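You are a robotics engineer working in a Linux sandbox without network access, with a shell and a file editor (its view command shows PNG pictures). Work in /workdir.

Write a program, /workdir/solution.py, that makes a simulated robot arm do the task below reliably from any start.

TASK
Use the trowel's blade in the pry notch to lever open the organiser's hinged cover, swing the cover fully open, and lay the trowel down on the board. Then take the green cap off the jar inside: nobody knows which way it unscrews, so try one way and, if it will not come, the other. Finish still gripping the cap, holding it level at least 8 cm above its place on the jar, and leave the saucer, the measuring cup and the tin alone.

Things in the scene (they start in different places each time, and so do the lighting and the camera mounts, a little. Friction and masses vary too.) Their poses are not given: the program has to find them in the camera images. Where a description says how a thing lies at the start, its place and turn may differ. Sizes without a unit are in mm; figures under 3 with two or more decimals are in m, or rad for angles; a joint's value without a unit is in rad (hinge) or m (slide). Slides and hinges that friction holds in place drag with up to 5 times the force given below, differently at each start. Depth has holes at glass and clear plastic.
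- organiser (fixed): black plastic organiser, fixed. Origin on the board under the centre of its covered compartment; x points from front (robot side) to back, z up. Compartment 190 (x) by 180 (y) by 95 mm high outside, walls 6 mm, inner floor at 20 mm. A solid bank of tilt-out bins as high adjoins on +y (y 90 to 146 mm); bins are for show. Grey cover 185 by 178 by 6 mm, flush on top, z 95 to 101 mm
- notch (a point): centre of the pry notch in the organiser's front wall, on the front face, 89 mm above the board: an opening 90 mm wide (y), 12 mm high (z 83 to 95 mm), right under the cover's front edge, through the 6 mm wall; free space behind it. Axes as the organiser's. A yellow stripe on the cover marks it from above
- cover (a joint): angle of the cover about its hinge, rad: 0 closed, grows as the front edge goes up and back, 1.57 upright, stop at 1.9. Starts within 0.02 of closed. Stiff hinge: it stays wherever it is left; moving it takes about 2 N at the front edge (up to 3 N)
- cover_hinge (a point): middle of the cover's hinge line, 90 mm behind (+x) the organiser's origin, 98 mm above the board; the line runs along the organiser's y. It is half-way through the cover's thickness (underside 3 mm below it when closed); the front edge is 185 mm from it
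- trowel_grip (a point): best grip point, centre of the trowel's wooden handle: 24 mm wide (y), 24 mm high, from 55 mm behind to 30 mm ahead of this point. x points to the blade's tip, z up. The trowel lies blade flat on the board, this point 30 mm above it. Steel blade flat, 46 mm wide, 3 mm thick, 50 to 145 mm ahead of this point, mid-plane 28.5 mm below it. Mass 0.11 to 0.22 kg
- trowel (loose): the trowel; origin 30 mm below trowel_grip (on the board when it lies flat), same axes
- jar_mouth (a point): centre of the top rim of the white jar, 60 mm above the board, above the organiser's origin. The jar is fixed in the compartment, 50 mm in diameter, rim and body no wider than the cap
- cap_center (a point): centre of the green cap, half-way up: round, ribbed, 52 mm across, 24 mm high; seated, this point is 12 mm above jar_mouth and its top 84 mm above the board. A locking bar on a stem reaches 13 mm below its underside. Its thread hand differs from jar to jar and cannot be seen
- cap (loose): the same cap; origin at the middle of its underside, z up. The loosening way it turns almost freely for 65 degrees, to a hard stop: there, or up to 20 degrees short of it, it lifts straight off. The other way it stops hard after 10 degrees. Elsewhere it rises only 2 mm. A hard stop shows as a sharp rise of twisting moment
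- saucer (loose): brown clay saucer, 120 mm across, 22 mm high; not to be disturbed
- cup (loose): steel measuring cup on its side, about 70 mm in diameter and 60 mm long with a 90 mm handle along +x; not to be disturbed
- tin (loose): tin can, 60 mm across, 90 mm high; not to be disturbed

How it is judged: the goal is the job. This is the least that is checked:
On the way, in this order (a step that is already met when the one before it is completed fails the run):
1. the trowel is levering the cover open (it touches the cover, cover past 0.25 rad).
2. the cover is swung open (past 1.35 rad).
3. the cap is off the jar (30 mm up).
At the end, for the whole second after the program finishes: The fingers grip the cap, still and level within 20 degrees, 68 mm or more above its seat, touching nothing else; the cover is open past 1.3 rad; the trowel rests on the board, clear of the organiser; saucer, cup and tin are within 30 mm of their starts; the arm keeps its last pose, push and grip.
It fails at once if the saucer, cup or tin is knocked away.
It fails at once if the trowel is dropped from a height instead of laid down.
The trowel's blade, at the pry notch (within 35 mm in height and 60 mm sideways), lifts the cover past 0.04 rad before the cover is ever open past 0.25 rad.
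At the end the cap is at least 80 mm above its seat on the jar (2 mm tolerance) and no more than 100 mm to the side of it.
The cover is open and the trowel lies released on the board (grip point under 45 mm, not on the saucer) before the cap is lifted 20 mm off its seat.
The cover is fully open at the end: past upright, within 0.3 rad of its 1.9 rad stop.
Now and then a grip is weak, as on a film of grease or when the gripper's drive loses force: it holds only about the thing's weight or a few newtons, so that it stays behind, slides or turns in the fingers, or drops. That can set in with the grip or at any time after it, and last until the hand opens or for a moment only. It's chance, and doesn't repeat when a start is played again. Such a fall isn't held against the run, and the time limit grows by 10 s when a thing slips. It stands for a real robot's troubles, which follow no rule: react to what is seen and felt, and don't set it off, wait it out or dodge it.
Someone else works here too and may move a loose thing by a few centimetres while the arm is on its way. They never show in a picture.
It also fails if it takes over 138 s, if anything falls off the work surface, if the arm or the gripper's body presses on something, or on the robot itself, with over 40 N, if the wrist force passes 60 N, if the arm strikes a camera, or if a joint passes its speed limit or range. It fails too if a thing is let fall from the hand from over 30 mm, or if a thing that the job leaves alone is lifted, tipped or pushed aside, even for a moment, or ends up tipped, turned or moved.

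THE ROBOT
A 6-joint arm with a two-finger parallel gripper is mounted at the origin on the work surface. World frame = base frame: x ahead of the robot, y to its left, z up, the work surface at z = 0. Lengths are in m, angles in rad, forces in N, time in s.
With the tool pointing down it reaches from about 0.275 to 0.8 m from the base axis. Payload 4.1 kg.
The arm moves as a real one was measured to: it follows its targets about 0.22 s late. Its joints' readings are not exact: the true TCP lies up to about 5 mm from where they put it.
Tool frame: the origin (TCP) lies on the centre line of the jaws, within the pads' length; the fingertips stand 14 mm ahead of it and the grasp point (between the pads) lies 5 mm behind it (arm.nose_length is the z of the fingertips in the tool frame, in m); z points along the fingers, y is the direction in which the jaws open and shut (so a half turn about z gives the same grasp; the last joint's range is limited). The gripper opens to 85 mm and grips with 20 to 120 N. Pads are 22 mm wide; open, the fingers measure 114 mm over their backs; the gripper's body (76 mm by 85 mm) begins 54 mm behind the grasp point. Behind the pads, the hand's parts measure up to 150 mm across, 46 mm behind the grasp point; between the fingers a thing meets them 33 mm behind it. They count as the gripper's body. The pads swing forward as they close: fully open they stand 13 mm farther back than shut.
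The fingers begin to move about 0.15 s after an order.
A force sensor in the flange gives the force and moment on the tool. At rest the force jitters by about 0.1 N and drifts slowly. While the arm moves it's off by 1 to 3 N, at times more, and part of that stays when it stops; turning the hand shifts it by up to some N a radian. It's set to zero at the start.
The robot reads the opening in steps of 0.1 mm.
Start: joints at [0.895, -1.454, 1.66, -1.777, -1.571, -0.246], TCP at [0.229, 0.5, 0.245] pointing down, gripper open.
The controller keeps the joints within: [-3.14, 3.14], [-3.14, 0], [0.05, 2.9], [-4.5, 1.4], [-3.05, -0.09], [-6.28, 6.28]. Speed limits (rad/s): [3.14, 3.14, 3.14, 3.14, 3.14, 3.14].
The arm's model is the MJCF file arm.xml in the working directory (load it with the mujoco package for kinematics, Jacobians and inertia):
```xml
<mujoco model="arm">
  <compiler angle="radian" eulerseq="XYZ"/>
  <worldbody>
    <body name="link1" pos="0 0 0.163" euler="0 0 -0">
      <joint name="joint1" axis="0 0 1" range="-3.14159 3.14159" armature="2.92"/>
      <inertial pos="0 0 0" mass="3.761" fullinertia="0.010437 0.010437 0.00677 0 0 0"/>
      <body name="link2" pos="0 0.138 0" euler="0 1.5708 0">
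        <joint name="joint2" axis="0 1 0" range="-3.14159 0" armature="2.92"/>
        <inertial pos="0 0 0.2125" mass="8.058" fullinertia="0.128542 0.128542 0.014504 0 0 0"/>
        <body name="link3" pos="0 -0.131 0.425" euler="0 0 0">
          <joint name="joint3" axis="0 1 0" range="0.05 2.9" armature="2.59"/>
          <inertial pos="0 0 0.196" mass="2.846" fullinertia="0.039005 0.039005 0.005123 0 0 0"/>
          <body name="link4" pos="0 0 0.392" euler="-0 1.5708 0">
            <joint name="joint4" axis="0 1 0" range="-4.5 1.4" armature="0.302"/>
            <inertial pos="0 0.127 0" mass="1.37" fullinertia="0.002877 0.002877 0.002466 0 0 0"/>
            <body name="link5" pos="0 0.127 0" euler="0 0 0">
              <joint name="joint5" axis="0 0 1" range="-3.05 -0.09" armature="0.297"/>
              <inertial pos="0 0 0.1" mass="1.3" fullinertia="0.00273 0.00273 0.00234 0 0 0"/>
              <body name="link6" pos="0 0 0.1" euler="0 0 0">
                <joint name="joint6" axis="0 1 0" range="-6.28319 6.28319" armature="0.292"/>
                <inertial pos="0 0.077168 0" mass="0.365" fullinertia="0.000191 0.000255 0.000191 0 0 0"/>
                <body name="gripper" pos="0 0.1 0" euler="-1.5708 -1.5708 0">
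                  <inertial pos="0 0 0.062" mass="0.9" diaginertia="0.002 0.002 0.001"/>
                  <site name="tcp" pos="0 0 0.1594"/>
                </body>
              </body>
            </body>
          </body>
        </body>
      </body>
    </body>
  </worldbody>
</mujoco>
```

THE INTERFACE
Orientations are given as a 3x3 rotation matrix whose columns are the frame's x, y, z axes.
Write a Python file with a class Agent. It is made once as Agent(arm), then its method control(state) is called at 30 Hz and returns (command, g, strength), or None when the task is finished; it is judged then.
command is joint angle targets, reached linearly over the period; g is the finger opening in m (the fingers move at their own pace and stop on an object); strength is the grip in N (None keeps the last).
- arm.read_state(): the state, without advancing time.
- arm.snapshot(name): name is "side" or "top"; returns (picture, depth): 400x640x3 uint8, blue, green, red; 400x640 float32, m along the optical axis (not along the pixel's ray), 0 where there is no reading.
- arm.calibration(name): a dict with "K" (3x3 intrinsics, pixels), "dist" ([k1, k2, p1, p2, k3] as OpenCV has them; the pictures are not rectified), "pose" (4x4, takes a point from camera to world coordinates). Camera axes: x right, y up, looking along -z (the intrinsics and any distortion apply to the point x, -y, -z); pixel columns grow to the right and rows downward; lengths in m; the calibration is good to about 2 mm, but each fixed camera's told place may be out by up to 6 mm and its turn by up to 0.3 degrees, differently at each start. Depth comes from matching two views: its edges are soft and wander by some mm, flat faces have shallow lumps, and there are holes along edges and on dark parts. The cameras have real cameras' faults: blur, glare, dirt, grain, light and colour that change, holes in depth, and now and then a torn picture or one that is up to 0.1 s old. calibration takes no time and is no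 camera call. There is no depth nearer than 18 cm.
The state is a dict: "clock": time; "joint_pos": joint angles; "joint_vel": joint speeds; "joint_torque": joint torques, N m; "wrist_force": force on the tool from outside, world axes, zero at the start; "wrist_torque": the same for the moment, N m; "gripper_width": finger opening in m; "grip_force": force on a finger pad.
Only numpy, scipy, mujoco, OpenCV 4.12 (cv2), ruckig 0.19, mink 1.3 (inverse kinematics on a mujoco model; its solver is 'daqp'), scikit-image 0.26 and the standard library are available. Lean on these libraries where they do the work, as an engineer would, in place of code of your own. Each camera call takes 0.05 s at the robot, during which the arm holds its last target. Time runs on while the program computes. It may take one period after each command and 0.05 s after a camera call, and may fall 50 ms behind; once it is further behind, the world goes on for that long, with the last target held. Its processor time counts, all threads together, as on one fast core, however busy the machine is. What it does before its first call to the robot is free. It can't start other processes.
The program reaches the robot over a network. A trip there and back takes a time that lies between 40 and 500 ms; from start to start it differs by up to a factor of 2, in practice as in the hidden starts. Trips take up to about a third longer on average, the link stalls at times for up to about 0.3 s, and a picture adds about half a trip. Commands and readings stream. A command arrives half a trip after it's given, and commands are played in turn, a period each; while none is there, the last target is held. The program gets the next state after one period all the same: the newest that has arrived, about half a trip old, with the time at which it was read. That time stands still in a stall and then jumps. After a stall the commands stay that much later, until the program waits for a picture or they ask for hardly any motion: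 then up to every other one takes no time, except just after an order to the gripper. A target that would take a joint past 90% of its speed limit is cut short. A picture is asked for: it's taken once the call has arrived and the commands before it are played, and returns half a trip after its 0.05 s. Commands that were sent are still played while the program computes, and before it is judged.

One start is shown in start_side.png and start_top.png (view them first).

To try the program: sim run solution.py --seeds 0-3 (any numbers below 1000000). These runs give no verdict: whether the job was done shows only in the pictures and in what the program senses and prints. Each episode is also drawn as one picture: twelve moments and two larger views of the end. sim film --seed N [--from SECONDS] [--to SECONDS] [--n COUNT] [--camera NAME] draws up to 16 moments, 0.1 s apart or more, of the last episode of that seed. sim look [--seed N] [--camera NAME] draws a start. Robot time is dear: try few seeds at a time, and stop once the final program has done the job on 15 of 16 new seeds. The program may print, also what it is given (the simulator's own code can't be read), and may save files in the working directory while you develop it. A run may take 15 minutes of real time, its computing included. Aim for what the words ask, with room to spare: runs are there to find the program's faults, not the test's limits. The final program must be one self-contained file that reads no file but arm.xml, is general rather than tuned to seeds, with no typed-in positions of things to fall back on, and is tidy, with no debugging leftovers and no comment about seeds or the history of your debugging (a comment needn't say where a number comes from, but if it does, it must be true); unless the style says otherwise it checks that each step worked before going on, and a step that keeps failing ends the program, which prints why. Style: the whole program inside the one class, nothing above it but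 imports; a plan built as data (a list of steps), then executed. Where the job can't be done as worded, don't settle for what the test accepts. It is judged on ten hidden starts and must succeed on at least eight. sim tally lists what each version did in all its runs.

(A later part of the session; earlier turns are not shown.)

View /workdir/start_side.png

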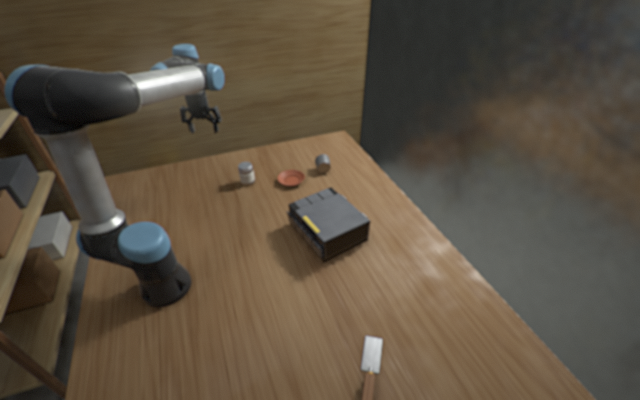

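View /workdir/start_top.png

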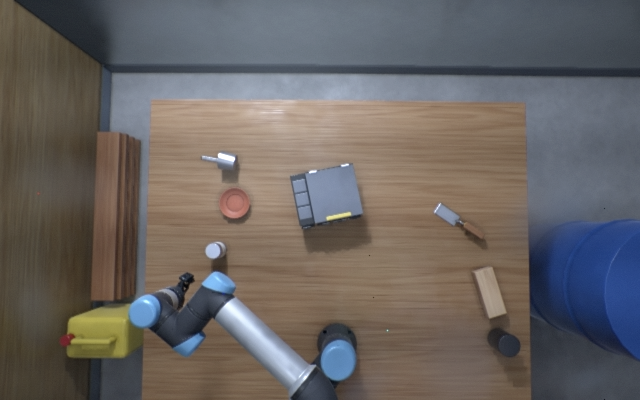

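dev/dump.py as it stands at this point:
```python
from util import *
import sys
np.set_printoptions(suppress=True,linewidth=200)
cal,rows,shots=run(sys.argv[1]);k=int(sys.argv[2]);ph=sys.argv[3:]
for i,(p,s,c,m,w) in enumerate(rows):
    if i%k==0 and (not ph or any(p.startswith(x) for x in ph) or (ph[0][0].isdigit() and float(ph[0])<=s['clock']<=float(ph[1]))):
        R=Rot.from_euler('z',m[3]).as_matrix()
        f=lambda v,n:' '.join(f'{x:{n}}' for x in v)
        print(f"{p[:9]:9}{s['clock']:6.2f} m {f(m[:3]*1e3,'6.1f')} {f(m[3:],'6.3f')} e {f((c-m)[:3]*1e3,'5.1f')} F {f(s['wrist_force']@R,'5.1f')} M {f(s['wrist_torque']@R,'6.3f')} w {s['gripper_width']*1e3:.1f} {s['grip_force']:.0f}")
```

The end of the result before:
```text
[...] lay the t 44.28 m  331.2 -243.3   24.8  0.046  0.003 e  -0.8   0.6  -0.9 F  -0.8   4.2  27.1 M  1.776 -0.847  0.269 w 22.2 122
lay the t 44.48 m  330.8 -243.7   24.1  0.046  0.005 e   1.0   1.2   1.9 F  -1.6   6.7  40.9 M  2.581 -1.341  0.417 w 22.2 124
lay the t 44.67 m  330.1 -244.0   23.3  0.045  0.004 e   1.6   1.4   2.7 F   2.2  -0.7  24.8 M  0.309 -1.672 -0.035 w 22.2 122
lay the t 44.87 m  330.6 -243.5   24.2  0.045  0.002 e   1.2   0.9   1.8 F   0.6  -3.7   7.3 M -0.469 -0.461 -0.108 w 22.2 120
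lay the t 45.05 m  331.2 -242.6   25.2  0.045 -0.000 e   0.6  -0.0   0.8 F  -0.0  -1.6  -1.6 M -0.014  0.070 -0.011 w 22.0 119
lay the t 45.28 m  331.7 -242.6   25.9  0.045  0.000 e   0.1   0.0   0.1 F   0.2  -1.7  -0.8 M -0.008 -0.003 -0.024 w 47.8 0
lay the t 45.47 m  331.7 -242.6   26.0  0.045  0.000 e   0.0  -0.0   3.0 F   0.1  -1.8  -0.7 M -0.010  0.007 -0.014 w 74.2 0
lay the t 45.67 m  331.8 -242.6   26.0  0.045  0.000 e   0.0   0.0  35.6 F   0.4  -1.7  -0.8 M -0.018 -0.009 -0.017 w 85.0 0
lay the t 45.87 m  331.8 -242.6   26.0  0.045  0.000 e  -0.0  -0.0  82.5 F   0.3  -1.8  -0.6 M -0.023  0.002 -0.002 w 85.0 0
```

```bash
cd /workdir; python dev/dump.py 4 2 75.5 79.0; python dev/dump.py 4 2 81.8 82.7; python dev/dump.py 4 5 123.3 123.4;
```

```text
grip the  75.52 m  599.6  -31.6   73.0  1.358 -0.000 e   0.0  -0.0  -0.0 F  -0.1  -1.1   0.6 M -0.021  0.019  0.001 w 78.0 0
grip the  75.60 m  599.6  -31.6   73.0  1.358 -0.000 e  -0.0   0.0  -0.0 F  -0.3  -0.7   0.7 M -0.022  0.026  0.012 w 78.0 0
grip the  75.62 m  599.5  -31.6   73.0  1.358 -0.000 e   0.0  -0.0  -0.0 F  -0.2  -0.9   0.5 M -0.041  0.014  0.002 w 78.0 0
grip the  75.71 m  599.5  -31.6   73.0  1.358 -0.000 e   0.0  -0.0  -0.0 F  -0.3  -0.9   0.5 M -0.032  0.010  0.017 w 78.0 0
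grip the  75.80 m  599.6  -31.6   73.0  1.358  0.000 e  -0.0  -0.0  -0.0 F  -0.4  -0.7   0.7 M -0.035  0.017  0.002 w 76.0 0
grip the  75.86 m  599.6  -31.6   73.0  1.358 -0.000 e   0.0   0.0  -0.0 F  -0.4  -0.9   0.5 M -0.014  0.020 -0.003 w 74.8 0
grip the  75.92 m  599.6  -31.6   73.0  1.358 -0.000 e  -0.0   0.0   0.0 F  -0.2  -1.0   0.6 M -0.031  0.008  0.014 w 73.3 0
grip the  76.00 m  599.5  -31.6   73.0  1.358 -0.000 e   0.0   0.0   0.0 F  -0.3  -0.7   0.8 M -0.027  0.003  0.001 w 71.4 0
grip the  76.07 m  599.6  -31.6   73.0  1.358 -0.000 e  -0.0   0.0   0.0 F  -0.5  -1.0   0.8 M -0.019  0.023  0.009 w 71.0 0
grip the  76.12 m  599.6  -31.6   73.0  1.358  0.000 e   0.0  -0.0   0.0 F  -0.2  -0.8   0.4 M -0.054  0.012  0.012 w 71.0 0
grip the  76.17 m  599.6  -31.6   73.0  1.358 -0.000 e  -0.0   0.0  -0.0 F  -0.4  -0.7   0.7 M -0.015  0.028  0.004 w 71.0 0
grip the  76.26 m  599.5  -31.6   73.0  1.358 -0.000 e   0.0  -0.0   0.0 F  -0.3  -1.1   0.3 M -0.035  0.011  0.004 w 71.0 0
grip the  76.33 m  599.6  -31.6   73.0  1.358  0.000 e  -0.0  -0.0   0.0 F  -0.5  -1.1   0.5 M -0.039  0.017  0.011 w 70.6 0
grip the  76.39 m  599.6  -31.6   73.0  1.358 -0.000 e  -0.0   0.0  -0.0 F  -0.4  -0.9   0.8 M -0.022  0.003 -0.009 w 69.5 0
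grip the  76.47 m  599.5  -31.6   73.0  1.358 -0.000 e   0.0  -0.0   0.0 F  -0.4  -1.0   0.5 M -0.038  0.008 -0.007 w 67.6 0
grip the  76.53 m  599.6  -31.6   73.0  1.358 -0.000 e  -0.0   0.0  -0.0 F  -0.4  -0.9   0.6 M -0.030  0.009 -0.004 w 66.4 0
grip the  76.60 m  599.6  -31.6   73.0  1.358 -0.000 e  -0.0   0.0  -0.0 F  -0.5  -0.8   0.8 M -0.036  0.016  0.027 w 64.5 0
grip the  76.67 m  599.6  -31.6   73.0  1.358 -0.000 e  -0.0   0.0   0.0 F  -0.6  -0.9   0.8 M -0.028  0.028  0.009 w 63.9 0
grip the  76.72 m  599.6  -31.6   73.0  1.358 -0.000 e  -0.0   0.0   0.0 F  -0.4  -0.9   0.6 M -0.033  0.002 -0.010 w 63.9 0
grip the  76.80 m  599.6  -31.6   73.0  1.358 -0.000 e  -0.0   0.0  -0.0 F  -0.4  -1.1   0.7 M -0.029  0.007  0.009 w 63.9 0
grip the  76.86 m  599.6  -31.6   73.0  1.358 -0.000 e  -0.0   0.0  -0.0 F  -0.2  -0.8   1.0 M -0.017  0.003  0.006 w 63.9 0
grip the  76.93 m  599.6  -31.6   73.0  1.358 -0.000 e  -0.0   0.0  -0.0 F  -0.4  -0.8   0.4 M -0.034  0.020 -0.001 w 63.6 0
grip the  76.97 m  599.5  -31.6   73.0  1.358 -0.000 e   0.0   0.0   0.0 F  -0.4  -0.8   0.6 M -0.024  0.029  0.012 w 62.8 0
grip the  77.05 m  599.6  -31.6   73.0  1.358 -0.000 e  -0.0   0.0   0.0 F  -0.3  -0.8   0.6 M -0.033  0.015  0.021 w 61.2 0
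grip the  77.13 m  599.6  -31.6   73.0  1.358 -0.000 e  -0.0   0.0   0.0 F  -0.5  -0.5   0.5 M -0.028  0.010  0.012 w 59.1 0
grip the  77.20 m  599.6  -31.6   73.0  1.358  0.000 e  -0.0  -0.0   0.0 F  -0.5  -0.7   0.8 M -0.030  0.007  0.008 w 57.6 0
grip the  77.26 m  599.6  -31.6   73.0  1.358 -0.000 e  -0.0   0.0   0.0 F  -0.3  -0.7   0.6 M -0.019  0.013  0.006 w 56.8 0
grip the  77.33 m  599.5  -31.6   73.0  1.358 -0.000 e   0.0   0.0   0.0 F  -0.3  -0.9   0.5 M -0.020  0.010  0.022 w 56.8 0
grip the  77.40 m  599.6  -31.6   73.0  1.358 -0.000 e  -0.0  -0.0  -0.0 F  -0.4  -0.8   0.7 M -0.030  0.028  0.002 w 56.8 0
grip the  77.46 m  599.5  -31.6   73.0  1.358 -0.000 e   0.0   0.0   0.0 F  -0.4  -0.8   0.5 M -0.034  0.013  0.006 w 56.8 0
grip the  77.53 m  599.5  -31.6   73.0  1.358 -0.000 e   0.0   0.0   0.0 F  -0.3  -0.7   0.6 M -0.022  0.019 -0.003 w 56.5 0
grip the  77.60 m  599.6  -31.6   73.0  1.358  0.000 e  -0.0  -0.0  -0.0 F  -0.3  -0.8   0.4 M -0.028  0.009 -0.009 w 55.5 0
grip the  77.66 m  599.6  -31.6   73.0  1.358 -0.000 e  -0.0   0.0  -0.0 F  -0.3  -0.9   0.4 M -0.023  0.001  0.003 w 54.4 0
grip the  77.71 m  599.6  -31.6   73.0  1.358 -0.000 e  -0.0   0.0  -0.0 F  -0.5  -0.8   0.5 M -0.023  0.015  0.005 w 53.1 0
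grip the  77.80 m  599.6  -31.6   73.1  1.358 -0.000 e  -0.1   0.0  -0.1 F  -0.3   1.0   7.7 M  0.516 -0.011  0.034 w 51.1 16
grip the  77.85 m  599.7  -31.6   73.2  1.358 -0.000 e  -0.3   0.1  -0.2 F  -0.5  -0.6   2.6 M  0.064  0.016  0.014 w 50.8 21
grip the  77.93 m  599.7  -31.6   73.2  1.358 -0.000 e  -0.8   0.2  -0.2 F  -0.4  -0.8   2.6 M  0.064 -0.006  0.011 w 50.8 21
grip the  78.00 m  599.7  -31.6   73.2  1.358 -0.000 e  -1.1   0.2  -0.2 F  -0.4  -0.8   2.7 M  0.053 -0.017  0.005 w 50.8 21
grip the  78.07 m  599.7  -31.6   73.2  1.358 -0.000 e  -1.1   0.2  -0.2 F  -0.5  -0.6   2.8 M  0.063  0.000  0.004 w 50.8 21
grip the  78.13 m  599.7  -31.6   73.2  1.358 -0.000 e  -1.1   0.2  -0.2 F  -0.5  -0.8   2.6 M  0.075 -0.016  0.013 w 50.8 21
grip the  78.21 m  599.7  -31.6   73.2  1.358 -0.000 e  -1.1   0.2  -0.2 F  -0.7  -0.6   2.5 M  0.073 -0.003  0.011 w 50.8 21
grip the  78.27 m  599.7  -31.6   73.2  1.358 -0.000 e  -1.1   0.2  -0.2 F  -0.4  -0.7   2.8 M  0.055 -0.004 -0.013 w 50.8 21
grip the  78.34 m  599.7  -31.6   73.2  1.358 -0.000 e  -1.1   0.2  -0.2 F  -0.4  -0.8   2.5 M  0.015  0.015 -0.001 w 50.8 21
grip the  78.39 m  599.6  -31.6   73.1  1.358 -0.000 e  -1.0   0.2  -0.1 F  -0.3  -0.8   0.1 M -0.026  0.024  0.011 w 52.8 0
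grip the  78.47 m  599.3  -31.5   73.0  1.358 -0.000 e  -0.7   0.2  -0.0 F  -0.4  -1.1   0.1 M -0.024  0.011  0.013 w 53.1 0
grip the  78.53 m  599.1  -31.5   73.0  1.358 -0.000 e  -0.5   0.1  -0.0 F  -0.4  -0.8   0.3 M -0.028  0.010  0.011 w 53.1 0
grip the  78.60 m  598.9  -31.4   73.0  1.358 -0.000 e  -0.3   0.1  -0.0 F  -0.4  -1.1   0.2 M -0.046  0.018  0.002 w 53.1 0
grip the  78.66 m  598.8  -31.4   73.0  1.357 -0.000 e  -0.2   0.1  -0.0 F  -0.3  -1.1  -0.0 M -0.048  0.008 -0.007 w 53.1 0
grip the  78.72 m  598.7  -31.4   73.0  1.354 -0.000 e  -0.1   0.0   0.0 F  -1.0  -0.7   0.2 M -0.031  0.020  0.009 w 60.1 0
grip the  78.79 m  598.6  -31.4   73.0  1.338 -0.000 e  -0.1   0.0   0.0 F  -0.5  -0.8  -0.0 M -0.026  0.002  0.017 w 70.8 0
grip the  78.85 m  598.6  -31.4   73.0  1.312 -0.000 e  -0.0   0.0  -0.0 F  -0.4  -1.4   0.1 M -0.038  0.001  0.006 w 77.5 0
grip the  78.92 m  598.6  -31.4   73.0  1.255 -0.000 e  -0.0   0.0  -0.0 F   0.1  -1.3   0.1 M -0.018 -0.011  0.007 w 78.0 0
grip the  78.98 m  598.6  -31.3   73.0  1.195  0.000 e  -0.0  -0.0  -0.0 F   0.4  -1.0   0.6 M -0.024 -0.005  0.015 w 78.0 0
grip the  81.80 m  598.6  -31.4   73.0 -0.213 -0.000 e  -0.0   0.0   0.0 F  -0.7   4.4   0.5 M  0.140  0.028 -0.062 w 63.9 0
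grip the  81.87 m  598.6  -31.3   73.0 -0.213 -0.000 e   0.0  -0.0  -0.0 F  -0.7   4.3   0.3 M  0.130  0.014 -0.053 w 63.1 0
grip the  81.94 m  598.6  -31.4   73.0 -0.213  0.000 e  -0.0   0.0  -0.0 F  -0.7   4.4   0.6 M  0.134  0.034 -0.048 w 61.6 0
grip the  81.99 m  598.6  -31.3   73.0 -0.213 -0.000 e   0.0  -0.0   0.0 F  -0.8   4.4   0.5 M  0.144  0.030 -0.061 w 60.7 0
grip the  82.06 m  598.6  -31.3   73.0 -0.213  0.000 e  -0.0  -0.0  -0.0 F  -0.8   4.4   0.5 M  0.145  0.026 -0.039 w 59.7 0
grip the  82.12 m  598.6  -31.3   73.0 -0.213  0.000 e  -0.0  -0.0  -0.0 F  -0.4   4.8   0.7 M  0.207  0.012 -0.035 w 58.0 0
grip the  82.20 m  598.7  -31.2   73.1 -0.213  0.000 e  -0.1  -0.1  -0.1 F  -0.4   5.7   1.8 M  0.497  0.005 -0.022 w 57.0 1
grip the  82.25 m  598.7  -31.2   73.1 -0.213  0.000 e  -0.1  -0.1  -0.1 F  -0.4   5.8   1.5 M  0.480 -0.006 -0.040 w 56.8 1
grip the  82.33 m  598.7  -31.2   73.1 -0.213  0.000 e  -0.1  -0.1  -0.1 F  -0.5   7.3   3.0 M  0.993 -0.022 -0.037 w 56.5 1
grip the  82.40 m  598.8  -31.0   73.3 -0.213  0.001 e  -0.1   0.2  -0.3 F  -0.0  11.6   6.2 M  2.098 -0.037 -0.034 w 55.3 3
grip the  82.46 m  599.0  -30.7   73.5 -0.212  0.001 e  -0.1   0.9  -0.5 F   0.6  11.3   5.7 M  1.994 -0.160 -0.047 w 54.1 3
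grip the  82.53 m  599.2  -30.5   73.7 -0.212  0.002 e  -0.1   1.7  -0.7 F   0.4  15.3   8.2 M  3.106 -0.189 -0.023 w 52.9 5
grip the  82.60 m  599.4  -30.2   73.8 -0.212  0.002 e  -0.1   2.0  -0.8 F   0.5  20.9  12.1 M  4.685 -0.164 -0.017 w 51.8 8
grip the  82.67 m  599.5  -30.0   74.0 -0.212  0.003 e  -0.2   2.0  -1.0 F   0.0  18.3  11.8 M  3.984 -0.035 -0.039 w 50.8 19
could not123.33 m  599.6  -27.8   75.3 -0.209 -0.003 e   0.7  -0.2  -2.3 F  -1.4   4.6  -5.6 M  0.111  0.345 -0.039 w 50.8 29
```

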